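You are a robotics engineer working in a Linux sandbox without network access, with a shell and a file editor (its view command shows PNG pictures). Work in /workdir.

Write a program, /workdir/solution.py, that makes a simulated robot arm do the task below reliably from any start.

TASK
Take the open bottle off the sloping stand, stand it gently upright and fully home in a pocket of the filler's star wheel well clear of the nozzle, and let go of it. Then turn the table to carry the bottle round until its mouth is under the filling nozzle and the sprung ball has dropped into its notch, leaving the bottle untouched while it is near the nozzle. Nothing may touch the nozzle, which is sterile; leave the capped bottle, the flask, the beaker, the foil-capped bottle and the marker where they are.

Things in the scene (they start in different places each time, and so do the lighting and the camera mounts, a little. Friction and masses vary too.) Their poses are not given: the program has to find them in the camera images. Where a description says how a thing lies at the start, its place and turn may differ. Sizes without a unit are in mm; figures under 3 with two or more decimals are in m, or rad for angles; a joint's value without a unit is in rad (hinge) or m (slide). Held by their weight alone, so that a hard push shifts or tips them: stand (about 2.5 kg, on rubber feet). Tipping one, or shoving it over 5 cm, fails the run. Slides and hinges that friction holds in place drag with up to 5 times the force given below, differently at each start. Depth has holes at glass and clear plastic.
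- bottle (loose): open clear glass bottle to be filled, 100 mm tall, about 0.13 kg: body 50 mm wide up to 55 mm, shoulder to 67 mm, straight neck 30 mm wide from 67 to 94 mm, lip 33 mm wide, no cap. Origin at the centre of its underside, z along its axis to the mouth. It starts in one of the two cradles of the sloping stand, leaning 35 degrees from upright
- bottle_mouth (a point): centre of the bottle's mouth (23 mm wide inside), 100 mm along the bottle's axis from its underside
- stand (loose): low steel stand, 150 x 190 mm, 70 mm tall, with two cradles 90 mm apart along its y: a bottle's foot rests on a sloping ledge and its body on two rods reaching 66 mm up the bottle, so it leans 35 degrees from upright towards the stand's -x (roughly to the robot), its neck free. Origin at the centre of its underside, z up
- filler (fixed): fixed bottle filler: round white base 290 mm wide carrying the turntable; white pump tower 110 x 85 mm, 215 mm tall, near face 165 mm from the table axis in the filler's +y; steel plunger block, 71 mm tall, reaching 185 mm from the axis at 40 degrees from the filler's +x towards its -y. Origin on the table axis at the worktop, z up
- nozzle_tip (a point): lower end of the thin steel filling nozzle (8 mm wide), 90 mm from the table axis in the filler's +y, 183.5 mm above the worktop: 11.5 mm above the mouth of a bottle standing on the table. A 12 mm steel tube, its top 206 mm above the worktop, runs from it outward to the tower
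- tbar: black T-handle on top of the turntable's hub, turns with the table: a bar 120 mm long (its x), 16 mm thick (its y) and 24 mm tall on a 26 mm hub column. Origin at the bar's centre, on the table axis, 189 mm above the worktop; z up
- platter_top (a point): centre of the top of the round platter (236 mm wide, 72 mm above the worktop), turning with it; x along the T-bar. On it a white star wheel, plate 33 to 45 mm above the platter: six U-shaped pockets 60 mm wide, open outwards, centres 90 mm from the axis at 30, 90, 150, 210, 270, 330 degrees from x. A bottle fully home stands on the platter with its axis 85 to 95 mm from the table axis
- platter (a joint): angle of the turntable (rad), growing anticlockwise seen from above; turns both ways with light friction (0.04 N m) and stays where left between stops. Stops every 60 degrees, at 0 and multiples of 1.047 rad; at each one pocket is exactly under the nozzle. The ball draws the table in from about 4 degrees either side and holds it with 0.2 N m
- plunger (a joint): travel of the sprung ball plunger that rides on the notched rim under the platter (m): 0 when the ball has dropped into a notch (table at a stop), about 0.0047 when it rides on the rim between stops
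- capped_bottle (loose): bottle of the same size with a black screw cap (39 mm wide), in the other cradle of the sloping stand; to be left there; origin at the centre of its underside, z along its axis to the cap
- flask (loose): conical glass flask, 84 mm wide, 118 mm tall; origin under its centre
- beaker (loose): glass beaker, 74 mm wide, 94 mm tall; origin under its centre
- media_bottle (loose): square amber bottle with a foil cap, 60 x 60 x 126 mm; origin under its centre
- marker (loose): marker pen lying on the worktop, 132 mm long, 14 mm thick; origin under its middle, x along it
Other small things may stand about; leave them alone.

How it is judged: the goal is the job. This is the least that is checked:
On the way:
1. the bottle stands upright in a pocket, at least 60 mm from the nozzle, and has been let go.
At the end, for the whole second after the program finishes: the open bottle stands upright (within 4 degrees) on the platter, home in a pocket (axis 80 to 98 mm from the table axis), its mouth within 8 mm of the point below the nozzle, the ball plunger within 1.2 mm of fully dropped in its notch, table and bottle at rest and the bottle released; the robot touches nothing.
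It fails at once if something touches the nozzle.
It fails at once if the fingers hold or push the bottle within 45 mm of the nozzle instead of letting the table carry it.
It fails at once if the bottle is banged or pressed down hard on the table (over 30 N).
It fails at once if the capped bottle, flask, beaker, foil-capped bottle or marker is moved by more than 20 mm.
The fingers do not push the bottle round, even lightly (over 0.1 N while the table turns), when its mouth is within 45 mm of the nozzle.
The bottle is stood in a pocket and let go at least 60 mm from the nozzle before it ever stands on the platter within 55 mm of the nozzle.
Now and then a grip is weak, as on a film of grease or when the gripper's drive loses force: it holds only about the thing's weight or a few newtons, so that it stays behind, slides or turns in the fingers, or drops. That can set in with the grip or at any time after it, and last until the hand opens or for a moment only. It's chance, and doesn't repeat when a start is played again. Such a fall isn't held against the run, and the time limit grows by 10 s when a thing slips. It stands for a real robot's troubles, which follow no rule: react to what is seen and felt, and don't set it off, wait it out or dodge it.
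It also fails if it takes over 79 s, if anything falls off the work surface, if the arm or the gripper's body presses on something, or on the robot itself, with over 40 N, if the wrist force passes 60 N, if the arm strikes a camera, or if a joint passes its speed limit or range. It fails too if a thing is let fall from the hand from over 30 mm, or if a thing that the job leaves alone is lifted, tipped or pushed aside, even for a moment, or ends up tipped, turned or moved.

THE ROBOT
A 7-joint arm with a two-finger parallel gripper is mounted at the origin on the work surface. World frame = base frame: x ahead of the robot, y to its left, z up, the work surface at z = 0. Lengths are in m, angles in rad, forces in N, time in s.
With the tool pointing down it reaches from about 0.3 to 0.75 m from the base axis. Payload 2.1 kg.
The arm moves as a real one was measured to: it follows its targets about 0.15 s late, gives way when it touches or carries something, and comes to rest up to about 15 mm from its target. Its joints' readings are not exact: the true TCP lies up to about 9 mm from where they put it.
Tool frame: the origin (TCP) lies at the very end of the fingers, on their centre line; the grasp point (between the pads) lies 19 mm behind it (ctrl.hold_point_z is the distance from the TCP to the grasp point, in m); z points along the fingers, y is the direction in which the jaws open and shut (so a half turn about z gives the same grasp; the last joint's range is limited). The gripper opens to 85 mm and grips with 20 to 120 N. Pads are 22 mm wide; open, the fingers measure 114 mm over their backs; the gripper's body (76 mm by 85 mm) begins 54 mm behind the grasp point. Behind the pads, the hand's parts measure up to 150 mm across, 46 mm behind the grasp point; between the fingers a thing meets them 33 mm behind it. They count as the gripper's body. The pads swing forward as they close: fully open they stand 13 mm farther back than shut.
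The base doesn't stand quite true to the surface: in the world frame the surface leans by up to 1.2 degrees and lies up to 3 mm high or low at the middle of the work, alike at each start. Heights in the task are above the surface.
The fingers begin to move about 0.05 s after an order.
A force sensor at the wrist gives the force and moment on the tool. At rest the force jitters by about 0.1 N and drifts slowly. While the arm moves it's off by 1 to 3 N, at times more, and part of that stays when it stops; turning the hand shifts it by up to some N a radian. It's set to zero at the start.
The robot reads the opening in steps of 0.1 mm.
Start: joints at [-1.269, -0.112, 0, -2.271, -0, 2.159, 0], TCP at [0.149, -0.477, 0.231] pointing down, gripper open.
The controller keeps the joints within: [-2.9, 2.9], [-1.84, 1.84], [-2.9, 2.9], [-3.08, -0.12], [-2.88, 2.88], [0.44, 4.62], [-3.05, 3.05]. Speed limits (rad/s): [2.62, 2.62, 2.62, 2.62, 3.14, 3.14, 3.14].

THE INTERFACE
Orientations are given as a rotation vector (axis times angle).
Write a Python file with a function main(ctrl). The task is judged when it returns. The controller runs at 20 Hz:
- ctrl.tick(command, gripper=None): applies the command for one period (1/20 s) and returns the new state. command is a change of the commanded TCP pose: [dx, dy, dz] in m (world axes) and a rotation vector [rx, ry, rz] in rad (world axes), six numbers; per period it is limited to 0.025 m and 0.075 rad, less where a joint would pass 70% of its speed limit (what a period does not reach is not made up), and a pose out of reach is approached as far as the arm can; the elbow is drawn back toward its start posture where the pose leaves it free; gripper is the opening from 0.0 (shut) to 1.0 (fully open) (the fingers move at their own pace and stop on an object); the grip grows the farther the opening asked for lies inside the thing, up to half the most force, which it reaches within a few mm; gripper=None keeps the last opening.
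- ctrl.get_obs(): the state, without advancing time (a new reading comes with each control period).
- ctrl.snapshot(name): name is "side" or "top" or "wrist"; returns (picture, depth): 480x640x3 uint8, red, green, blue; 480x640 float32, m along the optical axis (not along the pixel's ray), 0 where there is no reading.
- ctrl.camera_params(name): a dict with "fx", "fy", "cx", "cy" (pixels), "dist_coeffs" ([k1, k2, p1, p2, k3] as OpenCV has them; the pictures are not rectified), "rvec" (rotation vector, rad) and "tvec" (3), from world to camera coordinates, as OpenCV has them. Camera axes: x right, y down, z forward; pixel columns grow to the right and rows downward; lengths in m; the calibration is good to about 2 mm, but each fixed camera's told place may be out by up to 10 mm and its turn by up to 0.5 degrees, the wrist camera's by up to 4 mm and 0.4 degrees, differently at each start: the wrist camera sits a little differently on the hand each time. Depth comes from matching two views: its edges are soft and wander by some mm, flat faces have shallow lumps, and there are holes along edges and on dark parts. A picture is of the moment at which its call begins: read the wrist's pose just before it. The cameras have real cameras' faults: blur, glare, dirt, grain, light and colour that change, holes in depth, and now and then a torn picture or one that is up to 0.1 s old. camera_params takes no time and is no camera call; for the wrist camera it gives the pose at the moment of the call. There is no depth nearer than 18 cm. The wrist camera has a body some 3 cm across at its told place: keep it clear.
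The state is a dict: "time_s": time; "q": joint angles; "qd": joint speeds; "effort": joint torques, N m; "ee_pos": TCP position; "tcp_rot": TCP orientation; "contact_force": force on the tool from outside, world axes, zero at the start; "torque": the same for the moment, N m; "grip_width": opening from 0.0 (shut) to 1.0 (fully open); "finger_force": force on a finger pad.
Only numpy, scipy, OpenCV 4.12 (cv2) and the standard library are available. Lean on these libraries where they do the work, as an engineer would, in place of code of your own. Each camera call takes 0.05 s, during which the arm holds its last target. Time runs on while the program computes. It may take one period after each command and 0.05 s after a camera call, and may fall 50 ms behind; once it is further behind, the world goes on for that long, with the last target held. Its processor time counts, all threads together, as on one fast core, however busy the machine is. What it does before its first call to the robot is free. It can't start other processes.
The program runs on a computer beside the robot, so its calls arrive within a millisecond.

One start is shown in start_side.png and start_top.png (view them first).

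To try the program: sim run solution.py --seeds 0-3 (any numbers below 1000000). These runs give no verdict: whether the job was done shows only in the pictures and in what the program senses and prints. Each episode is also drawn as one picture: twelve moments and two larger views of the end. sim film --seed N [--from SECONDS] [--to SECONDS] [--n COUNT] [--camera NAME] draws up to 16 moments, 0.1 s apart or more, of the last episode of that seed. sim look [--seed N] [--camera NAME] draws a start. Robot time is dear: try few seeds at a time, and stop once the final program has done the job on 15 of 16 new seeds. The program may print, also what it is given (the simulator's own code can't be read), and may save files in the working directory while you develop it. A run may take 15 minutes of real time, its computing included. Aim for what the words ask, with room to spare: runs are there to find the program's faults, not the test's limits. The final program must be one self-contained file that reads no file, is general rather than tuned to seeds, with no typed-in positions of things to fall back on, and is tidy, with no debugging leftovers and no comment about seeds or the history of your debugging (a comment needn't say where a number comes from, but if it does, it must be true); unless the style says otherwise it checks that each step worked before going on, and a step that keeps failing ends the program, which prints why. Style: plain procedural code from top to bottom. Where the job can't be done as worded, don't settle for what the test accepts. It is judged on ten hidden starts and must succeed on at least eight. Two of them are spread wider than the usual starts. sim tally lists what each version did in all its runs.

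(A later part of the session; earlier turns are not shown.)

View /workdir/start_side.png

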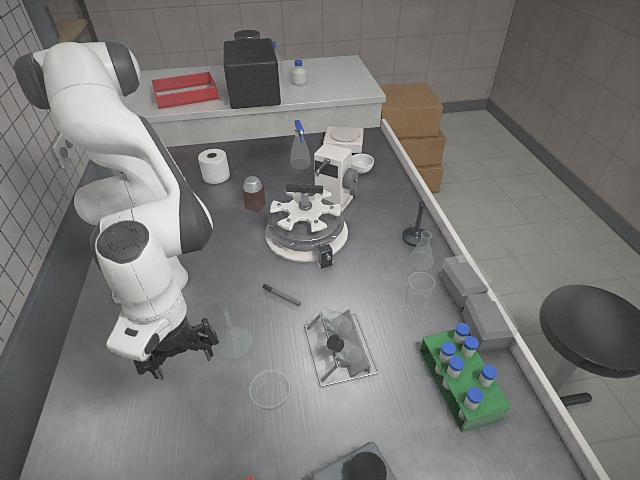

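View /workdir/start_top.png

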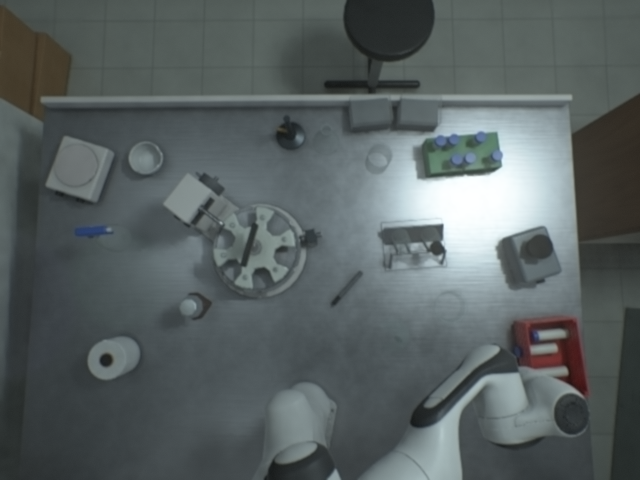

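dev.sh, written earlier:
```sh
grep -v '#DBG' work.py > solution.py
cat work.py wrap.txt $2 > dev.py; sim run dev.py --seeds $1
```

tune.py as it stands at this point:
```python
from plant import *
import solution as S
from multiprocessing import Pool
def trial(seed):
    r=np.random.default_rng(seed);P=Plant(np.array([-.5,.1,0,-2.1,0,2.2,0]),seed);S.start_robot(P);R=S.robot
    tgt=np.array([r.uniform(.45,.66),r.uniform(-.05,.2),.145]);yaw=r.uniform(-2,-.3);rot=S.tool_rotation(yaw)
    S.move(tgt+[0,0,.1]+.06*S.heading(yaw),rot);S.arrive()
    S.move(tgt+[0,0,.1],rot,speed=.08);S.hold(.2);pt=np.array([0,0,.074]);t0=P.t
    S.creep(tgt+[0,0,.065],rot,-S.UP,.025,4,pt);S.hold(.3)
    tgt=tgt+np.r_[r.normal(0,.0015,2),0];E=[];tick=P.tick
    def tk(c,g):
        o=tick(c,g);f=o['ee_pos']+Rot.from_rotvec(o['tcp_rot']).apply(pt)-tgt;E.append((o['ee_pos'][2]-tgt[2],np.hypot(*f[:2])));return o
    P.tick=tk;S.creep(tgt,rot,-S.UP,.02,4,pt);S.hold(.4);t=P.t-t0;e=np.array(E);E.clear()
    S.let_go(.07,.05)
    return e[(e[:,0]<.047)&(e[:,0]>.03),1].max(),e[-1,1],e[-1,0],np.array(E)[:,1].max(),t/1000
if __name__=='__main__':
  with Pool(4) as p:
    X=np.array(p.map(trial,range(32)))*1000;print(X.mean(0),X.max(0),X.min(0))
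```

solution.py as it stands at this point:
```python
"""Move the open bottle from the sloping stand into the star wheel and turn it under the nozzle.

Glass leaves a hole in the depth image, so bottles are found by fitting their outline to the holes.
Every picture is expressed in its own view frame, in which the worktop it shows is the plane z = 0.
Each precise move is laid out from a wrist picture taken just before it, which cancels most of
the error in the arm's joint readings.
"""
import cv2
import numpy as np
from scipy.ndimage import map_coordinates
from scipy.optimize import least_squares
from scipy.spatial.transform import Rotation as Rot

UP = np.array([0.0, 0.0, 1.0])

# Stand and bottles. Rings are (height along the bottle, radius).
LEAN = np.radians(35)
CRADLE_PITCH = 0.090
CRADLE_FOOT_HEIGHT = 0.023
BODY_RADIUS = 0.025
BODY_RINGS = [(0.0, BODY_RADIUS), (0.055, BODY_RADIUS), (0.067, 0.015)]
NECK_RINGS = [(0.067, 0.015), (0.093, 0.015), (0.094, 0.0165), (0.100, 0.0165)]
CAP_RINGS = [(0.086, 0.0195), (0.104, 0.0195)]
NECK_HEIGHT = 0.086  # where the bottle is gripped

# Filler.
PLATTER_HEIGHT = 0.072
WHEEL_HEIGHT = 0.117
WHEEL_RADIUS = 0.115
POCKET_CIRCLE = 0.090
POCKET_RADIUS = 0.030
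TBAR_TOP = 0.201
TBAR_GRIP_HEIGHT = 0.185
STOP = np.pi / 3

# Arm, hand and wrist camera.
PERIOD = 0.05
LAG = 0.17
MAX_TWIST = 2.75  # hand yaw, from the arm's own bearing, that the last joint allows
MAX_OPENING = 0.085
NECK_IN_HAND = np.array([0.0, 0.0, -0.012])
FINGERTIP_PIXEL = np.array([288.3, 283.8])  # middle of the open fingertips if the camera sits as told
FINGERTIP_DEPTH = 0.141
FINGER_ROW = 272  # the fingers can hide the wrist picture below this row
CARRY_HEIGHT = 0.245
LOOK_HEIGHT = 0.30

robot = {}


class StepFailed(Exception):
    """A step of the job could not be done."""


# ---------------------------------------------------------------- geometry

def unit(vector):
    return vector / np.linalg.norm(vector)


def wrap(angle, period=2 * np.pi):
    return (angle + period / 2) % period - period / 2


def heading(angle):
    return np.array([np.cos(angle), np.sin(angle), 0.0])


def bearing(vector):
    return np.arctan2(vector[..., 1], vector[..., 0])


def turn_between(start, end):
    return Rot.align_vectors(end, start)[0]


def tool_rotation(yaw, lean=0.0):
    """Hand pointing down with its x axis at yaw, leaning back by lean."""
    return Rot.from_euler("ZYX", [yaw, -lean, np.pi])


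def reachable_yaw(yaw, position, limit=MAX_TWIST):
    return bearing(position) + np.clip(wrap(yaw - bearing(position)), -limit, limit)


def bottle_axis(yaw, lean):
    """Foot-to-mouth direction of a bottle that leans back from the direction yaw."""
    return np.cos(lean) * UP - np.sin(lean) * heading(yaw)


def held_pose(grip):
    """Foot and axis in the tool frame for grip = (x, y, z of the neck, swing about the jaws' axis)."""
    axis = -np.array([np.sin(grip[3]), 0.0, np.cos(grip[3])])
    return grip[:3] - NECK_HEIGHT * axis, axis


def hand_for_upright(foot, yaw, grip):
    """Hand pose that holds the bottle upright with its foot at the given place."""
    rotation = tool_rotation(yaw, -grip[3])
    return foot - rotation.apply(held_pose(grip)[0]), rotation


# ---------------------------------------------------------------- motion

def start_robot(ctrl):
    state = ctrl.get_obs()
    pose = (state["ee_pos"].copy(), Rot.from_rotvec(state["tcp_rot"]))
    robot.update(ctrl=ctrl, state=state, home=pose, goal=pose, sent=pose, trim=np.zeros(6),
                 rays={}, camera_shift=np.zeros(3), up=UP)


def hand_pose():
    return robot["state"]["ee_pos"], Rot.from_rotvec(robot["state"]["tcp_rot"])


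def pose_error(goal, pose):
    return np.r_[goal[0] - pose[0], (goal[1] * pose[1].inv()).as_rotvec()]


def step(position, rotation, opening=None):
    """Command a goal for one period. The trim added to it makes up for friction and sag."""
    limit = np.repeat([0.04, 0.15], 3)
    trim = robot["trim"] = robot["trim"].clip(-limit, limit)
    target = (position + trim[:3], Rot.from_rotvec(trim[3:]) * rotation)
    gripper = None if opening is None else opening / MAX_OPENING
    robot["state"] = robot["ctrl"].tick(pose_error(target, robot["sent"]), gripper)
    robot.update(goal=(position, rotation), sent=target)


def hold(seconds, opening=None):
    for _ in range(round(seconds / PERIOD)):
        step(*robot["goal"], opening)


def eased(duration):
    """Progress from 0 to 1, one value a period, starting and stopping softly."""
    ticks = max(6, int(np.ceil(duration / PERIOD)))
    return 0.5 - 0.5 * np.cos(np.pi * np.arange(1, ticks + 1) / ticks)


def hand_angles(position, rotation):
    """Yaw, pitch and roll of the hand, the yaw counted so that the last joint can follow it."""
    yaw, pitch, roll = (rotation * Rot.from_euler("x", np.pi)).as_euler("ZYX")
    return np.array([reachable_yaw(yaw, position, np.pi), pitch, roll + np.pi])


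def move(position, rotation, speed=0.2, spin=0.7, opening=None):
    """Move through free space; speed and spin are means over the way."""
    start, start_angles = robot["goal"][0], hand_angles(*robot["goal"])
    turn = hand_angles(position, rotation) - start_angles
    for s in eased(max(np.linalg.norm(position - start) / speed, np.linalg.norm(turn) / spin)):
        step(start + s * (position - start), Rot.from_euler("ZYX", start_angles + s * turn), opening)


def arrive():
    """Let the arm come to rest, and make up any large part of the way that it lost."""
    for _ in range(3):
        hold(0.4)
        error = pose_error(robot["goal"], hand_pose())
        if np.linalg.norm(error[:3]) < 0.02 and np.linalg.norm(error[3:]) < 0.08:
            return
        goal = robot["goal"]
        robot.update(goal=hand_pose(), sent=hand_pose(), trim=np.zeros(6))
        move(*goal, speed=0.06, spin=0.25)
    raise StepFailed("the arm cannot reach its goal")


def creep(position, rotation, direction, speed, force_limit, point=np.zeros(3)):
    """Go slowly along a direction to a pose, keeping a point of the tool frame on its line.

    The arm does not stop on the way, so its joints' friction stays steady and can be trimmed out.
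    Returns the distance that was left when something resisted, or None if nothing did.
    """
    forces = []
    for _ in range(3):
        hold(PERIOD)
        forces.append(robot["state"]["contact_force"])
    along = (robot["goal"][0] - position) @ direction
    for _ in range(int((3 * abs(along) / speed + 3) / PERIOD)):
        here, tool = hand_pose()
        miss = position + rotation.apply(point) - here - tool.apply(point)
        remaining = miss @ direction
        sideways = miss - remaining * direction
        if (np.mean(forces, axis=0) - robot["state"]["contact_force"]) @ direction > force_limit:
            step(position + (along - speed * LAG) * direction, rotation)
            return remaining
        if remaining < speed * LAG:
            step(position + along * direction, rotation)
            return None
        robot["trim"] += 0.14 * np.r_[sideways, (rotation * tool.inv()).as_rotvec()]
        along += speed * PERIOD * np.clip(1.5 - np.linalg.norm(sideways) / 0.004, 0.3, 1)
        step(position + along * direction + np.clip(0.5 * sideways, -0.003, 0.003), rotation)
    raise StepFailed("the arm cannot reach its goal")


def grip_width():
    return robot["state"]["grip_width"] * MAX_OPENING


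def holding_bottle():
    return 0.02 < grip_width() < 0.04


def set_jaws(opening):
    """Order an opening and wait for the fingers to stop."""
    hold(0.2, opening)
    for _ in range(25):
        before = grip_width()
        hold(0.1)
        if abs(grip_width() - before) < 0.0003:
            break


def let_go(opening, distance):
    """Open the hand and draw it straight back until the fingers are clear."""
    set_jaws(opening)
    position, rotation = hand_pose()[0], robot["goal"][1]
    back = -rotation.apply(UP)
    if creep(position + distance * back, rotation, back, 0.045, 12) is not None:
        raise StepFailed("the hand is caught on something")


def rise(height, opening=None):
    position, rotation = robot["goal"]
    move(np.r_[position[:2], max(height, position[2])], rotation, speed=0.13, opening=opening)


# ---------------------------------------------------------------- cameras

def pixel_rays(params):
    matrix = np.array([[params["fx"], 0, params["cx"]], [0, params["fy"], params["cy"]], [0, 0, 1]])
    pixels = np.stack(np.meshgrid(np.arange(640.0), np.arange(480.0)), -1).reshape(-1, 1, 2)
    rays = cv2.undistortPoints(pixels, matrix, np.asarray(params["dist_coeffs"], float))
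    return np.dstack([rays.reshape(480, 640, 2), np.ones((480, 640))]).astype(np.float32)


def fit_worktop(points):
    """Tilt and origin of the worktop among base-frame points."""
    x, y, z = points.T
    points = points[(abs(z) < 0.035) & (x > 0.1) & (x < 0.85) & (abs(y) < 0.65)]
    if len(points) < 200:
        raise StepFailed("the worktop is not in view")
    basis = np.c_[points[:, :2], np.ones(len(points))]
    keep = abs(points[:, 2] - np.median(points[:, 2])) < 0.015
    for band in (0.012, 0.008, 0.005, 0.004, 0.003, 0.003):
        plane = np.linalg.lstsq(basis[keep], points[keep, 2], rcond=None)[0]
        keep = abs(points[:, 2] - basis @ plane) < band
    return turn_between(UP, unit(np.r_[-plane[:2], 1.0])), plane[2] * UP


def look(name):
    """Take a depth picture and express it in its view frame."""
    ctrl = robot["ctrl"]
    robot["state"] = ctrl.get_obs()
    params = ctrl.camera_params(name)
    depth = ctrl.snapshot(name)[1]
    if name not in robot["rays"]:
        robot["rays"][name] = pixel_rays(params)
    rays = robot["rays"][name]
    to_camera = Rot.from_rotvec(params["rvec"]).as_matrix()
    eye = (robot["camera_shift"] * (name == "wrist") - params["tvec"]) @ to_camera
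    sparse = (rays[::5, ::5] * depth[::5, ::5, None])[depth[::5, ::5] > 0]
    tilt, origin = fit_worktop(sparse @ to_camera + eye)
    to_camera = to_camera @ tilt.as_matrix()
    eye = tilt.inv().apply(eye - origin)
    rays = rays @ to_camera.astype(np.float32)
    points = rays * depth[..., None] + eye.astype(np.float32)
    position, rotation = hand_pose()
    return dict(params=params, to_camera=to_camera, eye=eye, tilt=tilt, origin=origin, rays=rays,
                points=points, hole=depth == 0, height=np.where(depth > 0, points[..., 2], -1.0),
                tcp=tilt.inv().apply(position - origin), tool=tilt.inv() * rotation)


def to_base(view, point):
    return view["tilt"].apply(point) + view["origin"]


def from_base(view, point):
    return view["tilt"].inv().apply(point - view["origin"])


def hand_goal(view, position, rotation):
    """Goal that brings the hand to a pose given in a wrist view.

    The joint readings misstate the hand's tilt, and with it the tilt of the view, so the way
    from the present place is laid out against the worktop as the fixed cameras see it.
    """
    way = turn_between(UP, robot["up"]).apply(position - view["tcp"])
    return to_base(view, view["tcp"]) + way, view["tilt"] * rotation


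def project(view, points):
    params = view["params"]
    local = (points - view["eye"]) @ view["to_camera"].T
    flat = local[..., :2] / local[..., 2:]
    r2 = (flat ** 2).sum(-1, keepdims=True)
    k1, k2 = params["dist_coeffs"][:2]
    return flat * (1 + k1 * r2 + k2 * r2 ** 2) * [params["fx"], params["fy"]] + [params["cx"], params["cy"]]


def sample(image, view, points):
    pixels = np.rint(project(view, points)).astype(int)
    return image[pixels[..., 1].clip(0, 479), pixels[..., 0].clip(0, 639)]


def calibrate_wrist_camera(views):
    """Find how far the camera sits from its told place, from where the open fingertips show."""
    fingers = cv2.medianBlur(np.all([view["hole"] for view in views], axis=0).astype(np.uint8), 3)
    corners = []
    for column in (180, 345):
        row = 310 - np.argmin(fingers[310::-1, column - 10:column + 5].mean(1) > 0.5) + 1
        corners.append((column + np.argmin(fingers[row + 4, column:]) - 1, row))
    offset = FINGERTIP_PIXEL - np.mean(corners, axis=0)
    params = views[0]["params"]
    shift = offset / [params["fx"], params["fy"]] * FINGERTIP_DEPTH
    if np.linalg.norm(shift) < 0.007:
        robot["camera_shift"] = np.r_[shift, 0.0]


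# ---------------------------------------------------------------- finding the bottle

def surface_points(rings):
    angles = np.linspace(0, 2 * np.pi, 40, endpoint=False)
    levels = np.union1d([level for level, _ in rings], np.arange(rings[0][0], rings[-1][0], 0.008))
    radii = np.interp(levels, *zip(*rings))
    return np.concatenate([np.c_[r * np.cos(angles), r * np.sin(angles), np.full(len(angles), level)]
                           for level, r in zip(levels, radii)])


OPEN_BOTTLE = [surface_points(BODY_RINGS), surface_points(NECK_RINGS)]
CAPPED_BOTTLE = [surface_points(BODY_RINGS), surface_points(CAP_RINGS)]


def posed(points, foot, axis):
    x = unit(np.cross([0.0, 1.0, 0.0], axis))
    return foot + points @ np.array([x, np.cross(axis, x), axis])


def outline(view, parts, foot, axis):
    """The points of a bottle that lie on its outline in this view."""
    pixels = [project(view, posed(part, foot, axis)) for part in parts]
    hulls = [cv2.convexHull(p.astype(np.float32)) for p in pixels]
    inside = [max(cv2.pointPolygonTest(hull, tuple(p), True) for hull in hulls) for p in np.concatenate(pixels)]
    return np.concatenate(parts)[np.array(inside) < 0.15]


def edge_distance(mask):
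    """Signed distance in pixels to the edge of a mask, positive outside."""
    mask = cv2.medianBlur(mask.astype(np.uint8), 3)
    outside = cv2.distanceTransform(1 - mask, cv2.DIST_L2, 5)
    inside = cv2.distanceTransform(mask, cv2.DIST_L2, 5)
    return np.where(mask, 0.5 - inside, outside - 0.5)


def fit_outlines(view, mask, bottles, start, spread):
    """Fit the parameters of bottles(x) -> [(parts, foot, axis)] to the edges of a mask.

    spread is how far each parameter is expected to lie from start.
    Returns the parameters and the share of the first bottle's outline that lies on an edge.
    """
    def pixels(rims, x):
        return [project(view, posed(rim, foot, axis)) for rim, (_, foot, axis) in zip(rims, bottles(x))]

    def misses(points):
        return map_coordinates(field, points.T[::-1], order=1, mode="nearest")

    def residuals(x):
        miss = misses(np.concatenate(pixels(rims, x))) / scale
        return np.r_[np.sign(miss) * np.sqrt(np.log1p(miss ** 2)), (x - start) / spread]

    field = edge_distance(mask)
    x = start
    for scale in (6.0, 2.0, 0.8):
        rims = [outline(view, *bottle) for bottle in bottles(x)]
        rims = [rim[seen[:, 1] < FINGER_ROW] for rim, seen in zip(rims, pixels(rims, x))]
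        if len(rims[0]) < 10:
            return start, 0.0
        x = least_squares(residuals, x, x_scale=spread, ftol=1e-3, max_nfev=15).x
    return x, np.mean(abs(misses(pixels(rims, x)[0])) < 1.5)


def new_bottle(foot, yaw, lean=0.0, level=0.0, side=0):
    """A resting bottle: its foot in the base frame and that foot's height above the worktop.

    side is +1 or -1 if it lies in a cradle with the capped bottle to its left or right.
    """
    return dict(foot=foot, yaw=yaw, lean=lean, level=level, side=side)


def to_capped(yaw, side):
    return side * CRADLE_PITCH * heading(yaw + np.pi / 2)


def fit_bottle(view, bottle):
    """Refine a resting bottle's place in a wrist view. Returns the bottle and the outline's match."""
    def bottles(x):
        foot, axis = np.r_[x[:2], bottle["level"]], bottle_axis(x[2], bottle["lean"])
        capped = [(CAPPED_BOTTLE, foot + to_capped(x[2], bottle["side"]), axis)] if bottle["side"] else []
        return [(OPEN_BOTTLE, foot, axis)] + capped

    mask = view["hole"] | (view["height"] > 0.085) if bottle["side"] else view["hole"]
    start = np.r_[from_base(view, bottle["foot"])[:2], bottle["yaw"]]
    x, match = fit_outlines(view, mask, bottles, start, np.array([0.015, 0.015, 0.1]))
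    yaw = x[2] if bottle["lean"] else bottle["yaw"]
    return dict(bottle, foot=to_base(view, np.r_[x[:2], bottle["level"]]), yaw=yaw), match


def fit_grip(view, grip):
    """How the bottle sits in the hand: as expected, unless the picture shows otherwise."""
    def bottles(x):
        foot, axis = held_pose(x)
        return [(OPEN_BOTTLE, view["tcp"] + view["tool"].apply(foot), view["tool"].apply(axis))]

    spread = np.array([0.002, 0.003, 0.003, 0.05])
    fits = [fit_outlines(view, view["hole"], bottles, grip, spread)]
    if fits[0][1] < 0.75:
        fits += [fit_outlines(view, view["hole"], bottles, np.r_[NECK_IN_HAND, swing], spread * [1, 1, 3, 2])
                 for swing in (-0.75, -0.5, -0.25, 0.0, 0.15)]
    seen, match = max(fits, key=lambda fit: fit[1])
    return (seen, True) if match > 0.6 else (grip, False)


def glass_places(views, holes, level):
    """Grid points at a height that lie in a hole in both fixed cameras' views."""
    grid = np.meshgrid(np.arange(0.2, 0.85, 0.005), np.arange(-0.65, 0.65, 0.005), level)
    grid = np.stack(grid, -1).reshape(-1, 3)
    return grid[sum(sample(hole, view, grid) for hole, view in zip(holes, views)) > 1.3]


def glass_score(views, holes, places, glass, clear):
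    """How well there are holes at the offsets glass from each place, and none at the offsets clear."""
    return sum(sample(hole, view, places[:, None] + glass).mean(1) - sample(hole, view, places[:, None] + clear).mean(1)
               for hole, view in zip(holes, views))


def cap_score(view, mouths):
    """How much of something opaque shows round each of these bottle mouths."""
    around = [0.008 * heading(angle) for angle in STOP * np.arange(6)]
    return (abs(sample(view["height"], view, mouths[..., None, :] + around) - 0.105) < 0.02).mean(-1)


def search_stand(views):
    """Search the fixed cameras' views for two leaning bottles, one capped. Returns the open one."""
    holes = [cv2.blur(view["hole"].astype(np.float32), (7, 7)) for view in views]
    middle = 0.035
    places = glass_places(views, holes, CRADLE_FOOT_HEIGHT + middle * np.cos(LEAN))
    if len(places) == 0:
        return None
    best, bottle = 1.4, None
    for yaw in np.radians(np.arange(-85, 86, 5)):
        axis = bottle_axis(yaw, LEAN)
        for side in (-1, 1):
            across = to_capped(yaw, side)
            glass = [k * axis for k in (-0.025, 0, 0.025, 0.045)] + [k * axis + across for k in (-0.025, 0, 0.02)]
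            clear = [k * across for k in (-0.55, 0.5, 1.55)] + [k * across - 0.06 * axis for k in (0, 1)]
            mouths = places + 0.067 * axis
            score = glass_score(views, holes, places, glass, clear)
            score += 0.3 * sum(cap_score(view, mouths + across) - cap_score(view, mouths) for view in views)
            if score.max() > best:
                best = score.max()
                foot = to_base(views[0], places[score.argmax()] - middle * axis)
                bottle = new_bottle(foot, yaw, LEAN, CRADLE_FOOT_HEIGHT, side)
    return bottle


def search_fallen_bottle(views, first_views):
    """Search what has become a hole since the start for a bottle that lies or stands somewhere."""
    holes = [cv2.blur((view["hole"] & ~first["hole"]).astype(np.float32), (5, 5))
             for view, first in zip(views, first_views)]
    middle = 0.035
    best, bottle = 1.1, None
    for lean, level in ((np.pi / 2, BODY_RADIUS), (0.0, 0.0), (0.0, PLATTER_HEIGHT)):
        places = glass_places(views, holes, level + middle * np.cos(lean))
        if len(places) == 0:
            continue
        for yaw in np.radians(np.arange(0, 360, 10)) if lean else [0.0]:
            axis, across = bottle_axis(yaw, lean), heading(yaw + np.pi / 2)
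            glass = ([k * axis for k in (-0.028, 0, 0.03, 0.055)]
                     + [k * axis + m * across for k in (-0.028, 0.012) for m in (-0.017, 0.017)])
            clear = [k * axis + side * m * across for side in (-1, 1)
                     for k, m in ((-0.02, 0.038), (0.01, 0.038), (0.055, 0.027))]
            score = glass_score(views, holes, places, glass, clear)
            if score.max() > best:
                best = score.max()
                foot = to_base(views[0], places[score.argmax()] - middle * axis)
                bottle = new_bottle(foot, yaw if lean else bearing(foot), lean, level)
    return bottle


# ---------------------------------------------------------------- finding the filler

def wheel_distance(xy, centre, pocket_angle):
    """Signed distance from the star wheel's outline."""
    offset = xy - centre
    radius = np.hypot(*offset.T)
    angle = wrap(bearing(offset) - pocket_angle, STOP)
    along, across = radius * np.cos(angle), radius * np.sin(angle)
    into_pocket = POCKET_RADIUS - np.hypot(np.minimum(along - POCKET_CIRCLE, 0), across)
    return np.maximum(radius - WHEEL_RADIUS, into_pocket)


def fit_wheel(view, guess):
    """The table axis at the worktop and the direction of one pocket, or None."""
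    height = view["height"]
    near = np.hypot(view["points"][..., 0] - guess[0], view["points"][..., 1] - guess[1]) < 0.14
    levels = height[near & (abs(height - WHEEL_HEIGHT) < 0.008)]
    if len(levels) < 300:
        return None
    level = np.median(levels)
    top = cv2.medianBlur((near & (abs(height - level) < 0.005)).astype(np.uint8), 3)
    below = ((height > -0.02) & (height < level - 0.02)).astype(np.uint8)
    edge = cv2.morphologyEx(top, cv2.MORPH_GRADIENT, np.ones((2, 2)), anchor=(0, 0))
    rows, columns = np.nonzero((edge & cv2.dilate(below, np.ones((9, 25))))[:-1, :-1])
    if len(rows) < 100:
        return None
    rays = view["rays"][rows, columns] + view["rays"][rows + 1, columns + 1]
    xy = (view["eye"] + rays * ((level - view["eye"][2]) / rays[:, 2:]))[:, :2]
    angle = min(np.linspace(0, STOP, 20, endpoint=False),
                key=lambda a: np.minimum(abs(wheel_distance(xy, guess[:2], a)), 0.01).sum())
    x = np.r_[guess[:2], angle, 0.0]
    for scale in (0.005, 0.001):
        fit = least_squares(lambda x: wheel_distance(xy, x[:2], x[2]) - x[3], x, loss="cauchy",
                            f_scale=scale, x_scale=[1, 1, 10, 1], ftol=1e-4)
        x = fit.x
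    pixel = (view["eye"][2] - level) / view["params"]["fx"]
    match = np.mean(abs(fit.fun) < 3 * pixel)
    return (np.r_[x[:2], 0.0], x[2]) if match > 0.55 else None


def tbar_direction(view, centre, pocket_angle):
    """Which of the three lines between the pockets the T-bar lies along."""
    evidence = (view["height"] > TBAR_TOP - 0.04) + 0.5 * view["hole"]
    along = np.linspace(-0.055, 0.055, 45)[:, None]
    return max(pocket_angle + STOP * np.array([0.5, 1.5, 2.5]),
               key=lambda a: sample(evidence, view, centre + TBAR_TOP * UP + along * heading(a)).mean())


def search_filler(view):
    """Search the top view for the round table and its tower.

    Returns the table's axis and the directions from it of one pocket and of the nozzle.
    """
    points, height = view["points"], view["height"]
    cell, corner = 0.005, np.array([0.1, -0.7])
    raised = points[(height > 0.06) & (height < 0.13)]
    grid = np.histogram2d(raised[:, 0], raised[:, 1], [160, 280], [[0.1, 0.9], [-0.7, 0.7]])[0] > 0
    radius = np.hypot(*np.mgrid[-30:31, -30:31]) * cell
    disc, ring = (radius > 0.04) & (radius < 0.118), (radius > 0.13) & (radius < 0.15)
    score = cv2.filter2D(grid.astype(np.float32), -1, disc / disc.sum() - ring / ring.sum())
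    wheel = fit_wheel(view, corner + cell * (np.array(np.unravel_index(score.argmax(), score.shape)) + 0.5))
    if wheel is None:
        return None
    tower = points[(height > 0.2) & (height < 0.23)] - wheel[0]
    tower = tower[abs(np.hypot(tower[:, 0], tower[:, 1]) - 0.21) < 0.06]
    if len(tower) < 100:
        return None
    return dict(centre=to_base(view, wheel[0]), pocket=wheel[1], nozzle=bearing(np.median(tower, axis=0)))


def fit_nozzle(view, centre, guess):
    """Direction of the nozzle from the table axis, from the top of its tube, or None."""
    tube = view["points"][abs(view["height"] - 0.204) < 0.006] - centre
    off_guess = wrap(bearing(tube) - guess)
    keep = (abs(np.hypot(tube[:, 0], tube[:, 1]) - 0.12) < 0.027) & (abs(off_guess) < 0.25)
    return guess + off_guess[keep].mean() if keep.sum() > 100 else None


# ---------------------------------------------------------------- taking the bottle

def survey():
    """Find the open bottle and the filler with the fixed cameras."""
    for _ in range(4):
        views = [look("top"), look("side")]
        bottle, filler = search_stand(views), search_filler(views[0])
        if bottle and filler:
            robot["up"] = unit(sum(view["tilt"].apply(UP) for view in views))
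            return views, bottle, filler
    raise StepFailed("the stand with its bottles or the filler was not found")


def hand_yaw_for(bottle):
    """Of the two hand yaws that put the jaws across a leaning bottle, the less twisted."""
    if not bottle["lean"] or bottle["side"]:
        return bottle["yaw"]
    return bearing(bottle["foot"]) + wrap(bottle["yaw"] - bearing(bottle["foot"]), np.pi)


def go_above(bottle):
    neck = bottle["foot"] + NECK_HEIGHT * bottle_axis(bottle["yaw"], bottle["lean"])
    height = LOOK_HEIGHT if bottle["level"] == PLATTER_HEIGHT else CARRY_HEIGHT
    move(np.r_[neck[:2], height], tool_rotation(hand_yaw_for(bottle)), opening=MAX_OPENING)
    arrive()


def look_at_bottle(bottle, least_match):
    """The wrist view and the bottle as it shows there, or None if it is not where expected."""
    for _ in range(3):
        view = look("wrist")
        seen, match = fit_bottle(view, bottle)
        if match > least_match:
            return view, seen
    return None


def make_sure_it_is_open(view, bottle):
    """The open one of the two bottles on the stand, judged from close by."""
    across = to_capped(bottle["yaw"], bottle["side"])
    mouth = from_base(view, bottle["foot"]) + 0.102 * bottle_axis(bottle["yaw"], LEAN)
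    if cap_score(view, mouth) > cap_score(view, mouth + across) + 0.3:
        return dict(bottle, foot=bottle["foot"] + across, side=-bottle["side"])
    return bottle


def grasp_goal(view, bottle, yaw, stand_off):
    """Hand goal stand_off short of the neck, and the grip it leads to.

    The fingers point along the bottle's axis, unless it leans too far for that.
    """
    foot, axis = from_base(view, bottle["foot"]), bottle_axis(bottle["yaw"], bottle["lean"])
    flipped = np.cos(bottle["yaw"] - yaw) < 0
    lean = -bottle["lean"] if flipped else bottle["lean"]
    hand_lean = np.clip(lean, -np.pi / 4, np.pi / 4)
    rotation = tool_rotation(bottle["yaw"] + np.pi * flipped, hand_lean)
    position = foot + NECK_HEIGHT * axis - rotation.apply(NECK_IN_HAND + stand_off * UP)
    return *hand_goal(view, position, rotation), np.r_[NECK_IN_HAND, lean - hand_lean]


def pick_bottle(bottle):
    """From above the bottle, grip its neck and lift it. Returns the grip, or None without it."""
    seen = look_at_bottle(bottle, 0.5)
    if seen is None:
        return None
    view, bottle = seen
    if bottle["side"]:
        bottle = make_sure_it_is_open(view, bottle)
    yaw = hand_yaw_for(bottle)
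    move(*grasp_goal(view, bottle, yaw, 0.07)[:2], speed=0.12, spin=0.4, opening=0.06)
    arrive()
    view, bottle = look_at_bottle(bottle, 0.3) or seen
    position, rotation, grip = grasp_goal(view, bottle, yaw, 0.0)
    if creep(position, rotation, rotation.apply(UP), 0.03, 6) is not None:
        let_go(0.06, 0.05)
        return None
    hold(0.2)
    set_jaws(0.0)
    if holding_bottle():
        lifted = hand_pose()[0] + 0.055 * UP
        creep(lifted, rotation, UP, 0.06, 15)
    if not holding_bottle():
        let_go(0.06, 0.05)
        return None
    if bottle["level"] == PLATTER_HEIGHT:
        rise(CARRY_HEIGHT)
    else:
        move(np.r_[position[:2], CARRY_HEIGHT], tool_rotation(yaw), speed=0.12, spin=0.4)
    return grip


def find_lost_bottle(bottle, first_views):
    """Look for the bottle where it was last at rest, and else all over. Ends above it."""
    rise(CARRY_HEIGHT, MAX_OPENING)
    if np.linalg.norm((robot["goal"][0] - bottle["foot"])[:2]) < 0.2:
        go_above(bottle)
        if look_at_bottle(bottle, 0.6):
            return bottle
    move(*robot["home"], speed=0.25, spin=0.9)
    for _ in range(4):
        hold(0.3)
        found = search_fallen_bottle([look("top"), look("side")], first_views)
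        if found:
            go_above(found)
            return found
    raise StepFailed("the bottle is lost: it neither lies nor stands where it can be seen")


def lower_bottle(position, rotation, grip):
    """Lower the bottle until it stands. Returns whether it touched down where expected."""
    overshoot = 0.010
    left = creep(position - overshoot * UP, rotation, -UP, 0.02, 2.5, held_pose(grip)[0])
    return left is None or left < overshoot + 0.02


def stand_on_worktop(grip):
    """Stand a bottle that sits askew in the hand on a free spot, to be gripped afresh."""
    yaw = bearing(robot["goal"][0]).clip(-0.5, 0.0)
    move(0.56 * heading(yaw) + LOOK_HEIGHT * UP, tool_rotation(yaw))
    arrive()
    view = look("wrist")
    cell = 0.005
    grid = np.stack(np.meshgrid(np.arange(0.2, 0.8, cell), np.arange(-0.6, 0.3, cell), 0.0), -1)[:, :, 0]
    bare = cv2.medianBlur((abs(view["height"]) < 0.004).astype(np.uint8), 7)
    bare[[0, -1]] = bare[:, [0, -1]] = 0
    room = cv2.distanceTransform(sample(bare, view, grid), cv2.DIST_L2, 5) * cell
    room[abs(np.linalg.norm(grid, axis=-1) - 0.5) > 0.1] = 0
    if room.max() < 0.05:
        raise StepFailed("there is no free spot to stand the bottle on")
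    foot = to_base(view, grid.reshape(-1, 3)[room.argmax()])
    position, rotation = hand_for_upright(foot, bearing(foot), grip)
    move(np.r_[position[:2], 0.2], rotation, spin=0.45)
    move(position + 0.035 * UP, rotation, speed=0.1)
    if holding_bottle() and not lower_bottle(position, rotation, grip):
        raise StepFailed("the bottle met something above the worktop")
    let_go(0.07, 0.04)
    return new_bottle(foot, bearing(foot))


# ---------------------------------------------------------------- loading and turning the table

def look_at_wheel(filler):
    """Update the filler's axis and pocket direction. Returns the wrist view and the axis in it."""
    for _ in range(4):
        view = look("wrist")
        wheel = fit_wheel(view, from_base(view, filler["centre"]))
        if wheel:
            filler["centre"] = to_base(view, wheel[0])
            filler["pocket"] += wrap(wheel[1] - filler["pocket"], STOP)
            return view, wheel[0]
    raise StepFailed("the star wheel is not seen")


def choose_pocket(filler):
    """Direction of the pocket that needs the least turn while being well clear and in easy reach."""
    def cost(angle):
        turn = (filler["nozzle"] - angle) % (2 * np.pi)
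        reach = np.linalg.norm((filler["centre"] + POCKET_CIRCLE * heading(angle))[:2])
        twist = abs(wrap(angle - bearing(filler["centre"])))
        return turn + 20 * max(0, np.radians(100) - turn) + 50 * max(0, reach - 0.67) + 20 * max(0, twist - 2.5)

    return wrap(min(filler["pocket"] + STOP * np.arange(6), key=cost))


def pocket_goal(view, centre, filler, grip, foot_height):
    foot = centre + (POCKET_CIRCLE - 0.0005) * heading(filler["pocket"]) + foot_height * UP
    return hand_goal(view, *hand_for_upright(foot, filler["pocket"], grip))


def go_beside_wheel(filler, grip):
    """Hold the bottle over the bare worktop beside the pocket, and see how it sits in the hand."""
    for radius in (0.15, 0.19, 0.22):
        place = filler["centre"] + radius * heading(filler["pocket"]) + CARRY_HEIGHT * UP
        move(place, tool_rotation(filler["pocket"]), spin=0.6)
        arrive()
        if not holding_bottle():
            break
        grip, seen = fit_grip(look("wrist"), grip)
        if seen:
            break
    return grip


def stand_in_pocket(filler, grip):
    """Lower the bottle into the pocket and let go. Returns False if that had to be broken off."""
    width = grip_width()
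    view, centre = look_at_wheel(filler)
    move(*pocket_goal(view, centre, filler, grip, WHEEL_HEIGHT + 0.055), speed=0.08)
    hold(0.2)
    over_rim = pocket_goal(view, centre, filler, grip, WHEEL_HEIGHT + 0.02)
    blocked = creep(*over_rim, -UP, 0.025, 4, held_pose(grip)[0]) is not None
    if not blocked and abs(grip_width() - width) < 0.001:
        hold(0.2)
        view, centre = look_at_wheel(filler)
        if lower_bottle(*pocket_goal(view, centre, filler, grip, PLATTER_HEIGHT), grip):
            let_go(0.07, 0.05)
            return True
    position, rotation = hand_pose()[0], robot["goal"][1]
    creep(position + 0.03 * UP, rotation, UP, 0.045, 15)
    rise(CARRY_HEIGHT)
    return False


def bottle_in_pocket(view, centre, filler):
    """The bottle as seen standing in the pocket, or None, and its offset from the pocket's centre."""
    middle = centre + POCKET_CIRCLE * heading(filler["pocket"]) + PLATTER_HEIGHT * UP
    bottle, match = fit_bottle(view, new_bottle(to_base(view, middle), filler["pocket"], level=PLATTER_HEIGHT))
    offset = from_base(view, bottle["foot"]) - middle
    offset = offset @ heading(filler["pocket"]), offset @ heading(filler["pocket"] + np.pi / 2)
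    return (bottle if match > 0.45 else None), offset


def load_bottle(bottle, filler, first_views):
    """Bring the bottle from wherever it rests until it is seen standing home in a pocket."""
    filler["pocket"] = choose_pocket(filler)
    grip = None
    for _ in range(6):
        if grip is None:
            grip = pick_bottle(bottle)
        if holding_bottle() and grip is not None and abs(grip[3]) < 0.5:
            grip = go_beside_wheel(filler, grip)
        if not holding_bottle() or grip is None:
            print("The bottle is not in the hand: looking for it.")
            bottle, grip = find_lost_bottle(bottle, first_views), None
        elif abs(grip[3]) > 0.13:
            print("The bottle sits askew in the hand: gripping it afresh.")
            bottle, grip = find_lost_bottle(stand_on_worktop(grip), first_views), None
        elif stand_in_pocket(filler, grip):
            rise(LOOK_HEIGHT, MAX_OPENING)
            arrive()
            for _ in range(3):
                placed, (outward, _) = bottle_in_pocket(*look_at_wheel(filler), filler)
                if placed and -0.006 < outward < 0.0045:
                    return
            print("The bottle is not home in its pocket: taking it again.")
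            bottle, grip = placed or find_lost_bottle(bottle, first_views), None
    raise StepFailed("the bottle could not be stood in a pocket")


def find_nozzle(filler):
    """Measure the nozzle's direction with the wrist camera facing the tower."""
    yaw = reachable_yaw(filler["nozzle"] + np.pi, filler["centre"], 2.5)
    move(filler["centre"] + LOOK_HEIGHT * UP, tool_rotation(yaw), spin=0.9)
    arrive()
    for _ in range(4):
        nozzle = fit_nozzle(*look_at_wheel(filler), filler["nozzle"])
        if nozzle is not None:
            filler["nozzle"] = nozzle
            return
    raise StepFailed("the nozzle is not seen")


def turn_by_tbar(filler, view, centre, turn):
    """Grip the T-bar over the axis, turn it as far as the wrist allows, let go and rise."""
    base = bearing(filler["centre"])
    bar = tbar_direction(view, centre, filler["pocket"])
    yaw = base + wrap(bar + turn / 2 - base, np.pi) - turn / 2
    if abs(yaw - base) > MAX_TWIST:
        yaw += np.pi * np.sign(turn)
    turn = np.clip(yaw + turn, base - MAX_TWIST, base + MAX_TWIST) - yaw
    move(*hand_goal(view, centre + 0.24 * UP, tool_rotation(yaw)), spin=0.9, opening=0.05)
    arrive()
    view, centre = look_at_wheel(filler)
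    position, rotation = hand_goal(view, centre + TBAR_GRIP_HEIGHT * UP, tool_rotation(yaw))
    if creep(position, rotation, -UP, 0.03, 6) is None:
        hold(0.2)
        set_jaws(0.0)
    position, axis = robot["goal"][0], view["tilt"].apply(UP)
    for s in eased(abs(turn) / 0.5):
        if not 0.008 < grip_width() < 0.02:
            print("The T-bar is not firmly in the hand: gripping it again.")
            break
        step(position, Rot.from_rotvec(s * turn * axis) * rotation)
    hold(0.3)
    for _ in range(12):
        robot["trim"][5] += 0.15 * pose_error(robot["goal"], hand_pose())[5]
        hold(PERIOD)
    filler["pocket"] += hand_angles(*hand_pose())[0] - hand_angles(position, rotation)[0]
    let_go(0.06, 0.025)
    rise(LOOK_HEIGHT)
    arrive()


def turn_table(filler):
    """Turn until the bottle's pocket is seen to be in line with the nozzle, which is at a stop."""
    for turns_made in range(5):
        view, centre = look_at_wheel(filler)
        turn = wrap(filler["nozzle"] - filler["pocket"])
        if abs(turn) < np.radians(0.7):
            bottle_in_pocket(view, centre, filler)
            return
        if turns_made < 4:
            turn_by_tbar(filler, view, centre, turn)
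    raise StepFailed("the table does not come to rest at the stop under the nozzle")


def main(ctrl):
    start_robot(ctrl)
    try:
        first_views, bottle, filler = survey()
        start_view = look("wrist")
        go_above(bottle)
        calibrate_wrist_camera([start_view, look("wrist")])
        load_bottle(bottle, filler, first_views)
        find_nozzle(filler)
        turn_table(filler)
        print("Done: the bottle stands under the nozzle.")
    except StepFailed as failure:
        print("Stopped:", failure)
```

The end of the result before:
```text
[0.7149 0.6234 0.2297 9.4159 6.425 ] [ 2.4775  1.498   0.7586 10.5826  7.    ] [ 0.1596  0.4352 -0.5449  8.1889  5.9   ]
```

```bash
cd /workdir; for k in 0 -0.6; do sed "s/    S.let_go(.07,.05)/    R['trim']*=$k;S.let_go(.07,.05)/" tune.py > tune2.py; OMP_NUM_THREADS=1 python3 tune2.py; done
```

```text
[0.7149 0.6234 0.2297 6.0458 6.425 ] [2.4775 1.498  0.7586 9.2014 7.    ] [ 0.1596  0.4352 -0.5449  2.7907  5.9   ]
[0.7149 0.6234 0.2297 4.7609 6.425 ] [2.4775 1.498  0.7586 9.233  7.    ] [ 0.1596  0.4352 -0.5449  1.8852  5.9   ]
```

```bash
cd /workdir; python3 - <<'E'
s=open('work.py').read()
a=s.index('def let_go');b=s.index('def rise')
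s=s[:a]+'''def back_out(direction, distance):
    """Creep away after an approach, whose trim no longer fits once the joints reverse."""
    robot.update(goal=(hand_pose()[0], robot["goal"][1]), trim=np.zeros(6))
    position, rotation = robot["goal"]
    if creep(position + distance * direction, rotation, direction, 0.05, 15) is not None:
        raise StepFailed("the hand is caught on something")


def let_go(opening, distance):
    """Open the hand and draw it straight back until the fingers are clear."""
    set_jaws(opening)
    back_out(-robot["goal"][1].apply(UP), distance)


'''+s[b:]
s=s.replace('''        lifted = hand_pose()[0] + 0.055 * UP
        creep(lifted, rotation, UP, 0.06, 15)
''','''        back_out(UP, 0.04)
''').replace('''    position, rotation = hand_pose()[0], robot["goal"][1]
    creep(position + 0.03 * UP, rotation, UP, 0.045, 15)
''','''    back_out(UP, 0.03)
''')
open('work.py','w').write(s)
E
bash dev.sh 10-14
```

```text
seed 10: ran (42.73 s, 0.33 s of it while the program computed)
  peaks (forces smoothed over 0.04 s; joint_speed as a share of its limit): {'wrist_N': 10.38, 'joint_speed': 0.58}
  printed:
      0.1 stand 2.0882 {'foot': array([ 0.6901, -0.1336,  0.0162]), 'yaw': np.float64(0.08726646259971647), 'lean': np.float64(0.6108652381980153), 'level': 0.023, 'side': -1}
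      0.1 wheel [ 0.5373  0.2143  0.4348 -0.0067] 0.8891 505 0.1162
      3.9 cal [ 0.0028 -0.0006]
      3.9 bottle [ 0.6772 -0.1516  0.2262] 1.0
      3.9 caps 0.0 1.0
      6.0 bottle [ 0.674  -0.1446  0.241 ] 0.6667
      9.3 at [-0.0009  0.0009  0.0013  0.0007 -0.0002  0.0002]
      9.7 grip 0.0282 59.6381 [-1.4668 -1.2098  1.8214]
     16.1 held [ 0.0004 -0.0005 -0.0127  0.0227] [ 0.0023 -0.0005  0.0732] 1.0
     16.2 wheel [ 0.5475  0.2023  0.462  -0.0006] 0.9128 952 0.1166
     19.2 wheel [ 0.5495  0.204   0.461  -0.0013] 0.8615 1300 0.1165
     22.9 touch 0.0094 [-0.0002 -0.0004  0.0006  0.0005  0.001   0.0018]
     25.9 wheel [ 0.5506  0.2012  0.4563 -0.001 ] 0.9665 1282 0.1165
     25.9 bottle [ 0.5447  0.1124 -1.6381] 0.7162
     25.9 in pocket [-0.001   0.0001] 0.7162
     27.0 wheel [ 0.5533  0.2041  0.454  -0.0013] 0.9469 998 0.1164
     27.0 wheel [ 0.5535  0.2039  0.4545 -0.001 ] 0.9547 993 0.1165
     27.0 remaining 149.2931
     29.8 wheel [ 0.5554  0.2061  0.4583 -0.0007] 0.9226 917 0.1164
     32.8 bar 0.0147 [-0.7686 -1.6674  2.6195]
     41.4 wheel [ 0.5541  0.2071  0.9654 -0.0011] 0.9352 1065 0.1164
     41.4 remaining 0.024
     41.4 bottle [0.6045 0.2832 0.9654] 0.6506
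     41.4 in pocket [0.0013 0.0019] 0.6506
     41.4 Done: the bottle stands under the nozzle.
    data/r_22069839.pkl
seed 11: ran (39.38 s, 0.38 s of it while the program computed)
  peaks (forces smoothed over 0.04 s; joint_speed as a share of its limit): {'wrist_N': 10.38, 'joint_speed': 0.69}
  printed:
      0.1 stand 2.2898 {'foot': array([ 0.5846, -0.3353,  0.0244]), 'yaw': np.float64(-0.2617993877991494), 'lean': np.float64(0.6108652381980153), 'level': 0.023, 'side': -1}
      0.1 wheel [ 0.441   0.0637  0.1199 -0.0071] 0.8801 567 0.1158
      3.0 cal [-0.0012 -0.0018]
      3.1 bottle [ 0.5827 -0.3385 -0.2009] 0.9881
      3.1 caps 0.0 1.0
      5.1 bottle [ 0.5843 -0.3332 -0.2013] 0.8413
      8.7 at [ 0.0001  0.0014  0.0007  0.0022 -0.0015  0.002 ]
      9.1 grip 0.0284 59.4424 [-4.2026  2.6178  5.6594]
     13.7 held [-0.0013 -0.0007 -0.013   0.0192] [ 0.0003 -0.0007  0.073 ] 1.0
     13.8 wheel [ 0.4577  0.0532  1.1637 -0.0007] 0.9511 1185 0.1172
     16.7 wheel [ 0.4581  0.0562  0.1185 -0.0009] 0.9106 1309 0.1172
     20.4 touch 0.0097 [-0.0001 -0.0001  0.0002  0.0002  0.0003  0.0021]
     23.5 wheel [ 0.4594  0.0531  0.1135 -0.0006] 0.9489 1370 0.1171
     23.5 bottle [ 0.5125 -0.0206 -0.9336] 0.6438
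     23.5 in pocket [ 0.0009 -0.0012] 0.6438
     25.5 wheel [ 0.4591  0.0535  0.1109 -0.0007] 0.9409 1083 0.1172
     25.6 wheel [ 0.459   0.0537  0.1124 -0.0008] 0.9692 1071 0.1172
     25.6 remaining 102.9341
     28.1 wheel [ 0.461   0.0598  0.1156 -0.0006] 0.956 999 0.1171
     31.1 bar 0.0147 [-0.5243  1.0118  2.2861]
     38.0 wheel [ 0.4585  0.059   0.8553 -0.0006] 0.9435 1116 0.1171
     38.0 remaining 0.368
     38.0 bottle [0.5157 0.1239 0.8553] 0.5556
     38.0 in pocket [-0.0035 -0.0006] 0.5556
     38.0 Done: the bottle stands under the nozzle.
    data/r_22069410.pkl
seed 12: ran (42.29 s, 0.29 s of it while the program computed)
  peaks (forces smoothed over 0.04 s; joint_speed as a share of its limit): {'wrist_N': 7.85, 'joint_speed': 0.65}
  printed:
      0.1 stand 2.0918 {'foot': array([ 0.66  , -0.1586,  0.0213]), 'yaw': np.float64(0.08726646259971647), 'lean': np.float64(0.6108652381980153), 'level': 0.023, 'side': -1}
      0.1 wheel [ 0.5997  0.2117  0.363  -0.0071] 0.8373 510 0.1161
      3.6 cal [0.0009 0.0006]
      3.7 bottle [ 0.6559 -0.1757  0.1015] 0.9885
      3.7 caps 0.0 0.8333
      5.7 bottle [ 0.6531 -0.1693  0.0976] 0.6714
      9.1 at [-0.0013 -0.0003  0.0011  0.0001  0.0001  0.    ]
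      9.5 grip 0.0282 59.5943 [-3.9274  0.3523  6.1039]
     15.9 held [-0.0017 -0.0011 -0.0133  0.03  ] [ 0.0009 -0.0011  0.0726] 0.9762
     15.9 wheel [ 0.6068  0.1965  0.3739 -0.0003] 0.9646 960 0.1176
     18.8 wheel [ 0.6078  0.1979  0.3752 -0.0009] 0.9283 1228 0.1176
     22.4 touch 0.0104 [-0.0002 -0.0003 -0.0004  0.0004  0.0008 -0.0004]
     25.5 wheel [ 0.6086  0.1952  0.3733 -0.0005] 0.9699 1328 0.1176
     25.5 bottle [ 0.5959  0.1063 -1.7211] 0.7105
     25.5 in pocket [-0.0002  0.0008] 0.7105
     26.5 wheel [ 0.6119  0.1968  0.3668 -0.0005] 0.9427 1064 0.1176
     26.5 wheel [ 0.6118  0.1968  0.3668 -0.0006] 0.9538 1038 0.1176
     26.5 remaining 155.5265
     29.2 wheel [ 0.611   0.1985  0.3728 -0.0006] 0.9487 877 0.1175
     32.2 bar 0.0146 [-1.0482  0.17    2.4926]
     40.9 wheel [ 0.6127  0.1976  0.9824 -0.0005] 0.9542 1069 0.1176
     40.9 remaining 0.2533
     40.9 bottle [0.6616 0.2776 0.9824] 0.6145
     40.9 in pocket [0.0036 0.0037] 0.6145
     40.9 Done: the bottle stands under the nozzle.
    data/r_22070161.pkl
seed 13: ran (40.56 s, 0.31 s of it while the program computed)
  peaks (forces smoothed over 0.04 s; joint_speed as a share of its limit): {'wrist_N': 7.06, 'joint_speed': 0.47}
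  printed:
      0.1 stand 1.8936 {'foot': array([ 0.5899, -0.407 ,  0.0221]), 'yaw': np.float64(-0.08726646259971647), 'lean': np.float64(0.6108652381980153), 'level': 0.023, 'side': -1}
      0.1 wheel [ 0.5801  0.2887  0.2438 -0.006 ] 0.8582 536 0.1165
      2.9 cal [-0.0014 -0.0003]
      2.9 bottle [ 0.58   -0.4172 -0.0709] 0.9885
      2.9 caps 0.0 0.8333
      4.9 bottle [ 0.58   -0.4117 -0.0663] 0.7969
      8.2 at [-0.0009  0.0005  0.0012  0.001   0.0003  0.002 ]
      8.6 grip 0.0281 60.4582 [-2.2919 -0.3183  0.961 ]
     15.0 held [-0.0004 -0.0009 -0.0135  0.0183] [ 0.0012 -0.0009  0.0725] 1.0
     15.0 wheel [ 0.579   0.273   0.267  -0.0008] 0.9452 1131 0.1168
     17.9 wheel [ 0.5783  0.2756  0.2657 -0.0011] 0.8715 1315 0.1168
     21.7 touch 0.0098 [-0.     -0.0004  0.0003 -0.0006  0.0003  0.0002]
     24.8 wheel [ 0.5798  0.2736  0.2666 -0.0011] 0.8798 1539 0.1168
     24.8 bottle [ 0.6428  0.2103 -0.7806] 0.6528
     24.8 in pocket [-0.0007 -0.0006] 0.6528
     26.7 wheel [ 0.5833  0.2755  0.2603 -0.0009] 0.9515 1052 0.1168
     26.8 wheel [ 0.5834  0.2754  0.2593 -0.001 ] 0.9542 1047 0.1168
     26.8 remaining 105.6099
     29.2 wheel [ 0.5789  0.2786  0.2686 -0.0009] 0.9244 952 0.1167
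     32.2 bar 0.0145 [-0.3988 -1.7566  3.2368]
     39.2 wheel [ 0.5792  0.2738  0.003  -0.001 ] 0.9572 1075 0.1167
     39.2 remaining 0.2982
     39.2 bottle [0.6226 0.3516 1.0502] 0.4872
     39.2 in pocket [-0.001   0.0011] 0.4872
     39.2 Done: the bottle stands under the nozzle.
    data/r_22069612.pkl
seed 14: ran (51.36 s, 0.31 s of it while the program computed)
  peaks (forces smoothed over 0.04 s; joint_speed as a share of its limit): {'wrist_N': 11.19, 'joint_speed': 0.71}
  printed:
      0.1 stand 2.0222 {'foot': array([ 0.5798, -0.2437,  0.0185]), 'yaw': np.float64(-0.17453292519943295), 'lean': np.float64(0.6108652381980153), 'level': 0.023, 'side': -1}
      0.1 wheel [ 0.5776  0.1614  0.0853 -0.0061] 0.8605 595 0.116
      3.1 cal [-0.0006 -0.0013]
      3.1 bottle [ 0.5709 -0.2525 -0.1563] 1.0
      3.1 caps 0.0 1.0
      5.2 bottle [ 0.5707 -0.2457 -0.1494] 0.75
      8.3 at [ 0.0003  0.0024  0.0021  0.0032 -0.0048  0.0026]
      8.8 grip 0.0282 58.833 [-2.5651  1.5954  1.647 ]
     13.6 held [-0.0016 -0.0014 -0.0134  0.0161] [-0.0003 -0.0014  0.0726] 1.0
     13.6 wheel [ 0.5858  0.1421  1.1463 -0.0007] 0.8863 959 0.1164
     16.4 wheel [ 0.587   0.1435  0.0946 -0.0013] 0.8481 1310 0.1163
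     20.5 touch 0.0096 [-0.0001 -0.0001  0.0004 -0.0007  0.0002  0.0013]
     23.8 wheel [ 0.5879  0.1407  0.0939 -0.0011] 0.9688 1312 0.1163
     23.8 bottle [ 0.6395  0.0679 -0.9533] 0.6974
     23.8 in pocket [-0.0008 -0.0001] 0.6974
     24.9 wheel [ 0.5899  0.1445  0.0926 -0.0013] 0.9035 1067 0.1163
     25.0 wheel [ 0.5899  0.1446  0.0919 -0.0013] 0.8991 1070 0.1163
     25.0 remaining 144.4493
     27.9 wheel [ 0.5895  0.1452  0.0956 -0.0008] 0.926 933 0.1162
     30.9 bar 0.0143 [-1.6744  0.6804  2.7092]
     39.2 wheel [ 0.5908  0.1458  0.3635 -0.0013] 0.919 1050 0.1162
     39.2 remaining 8.8827
     43.2 wheel [ 0.5886  0.1467  0.3638 -0.001 ] 0.9134 1051 0.1163
     46.0 bar 0.0143 [-0.993  -0.1174  2.0712]
     50.0 wheel [ 0.5897  0.1441  0.5097 -0.0013] 0.915 1106 0.1163
     50.0 remaining 0.5114
     50.0 bottle [0.5928 0.2353 1.5569] 0.8941
     50.0 in pocket [ 0.0013 -0.0018] 0.8941
     50.0 Done: the bottle stands under the nozzle.
    data/r_22080291.pkl
seed 10 drawn, picture: /workdir/pics/film_17_10.png
seed 11 drawn, picture: /workdir/pics/film_17_11.png
seed 12 drawn, picture: /workdir/pics/film_17_12.png
seed 13 drawn, picture: /workdir/pics/film_17_13.png
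seed 14 drawn, picture: /workdir/pics/film_17_14.png
5 run
```

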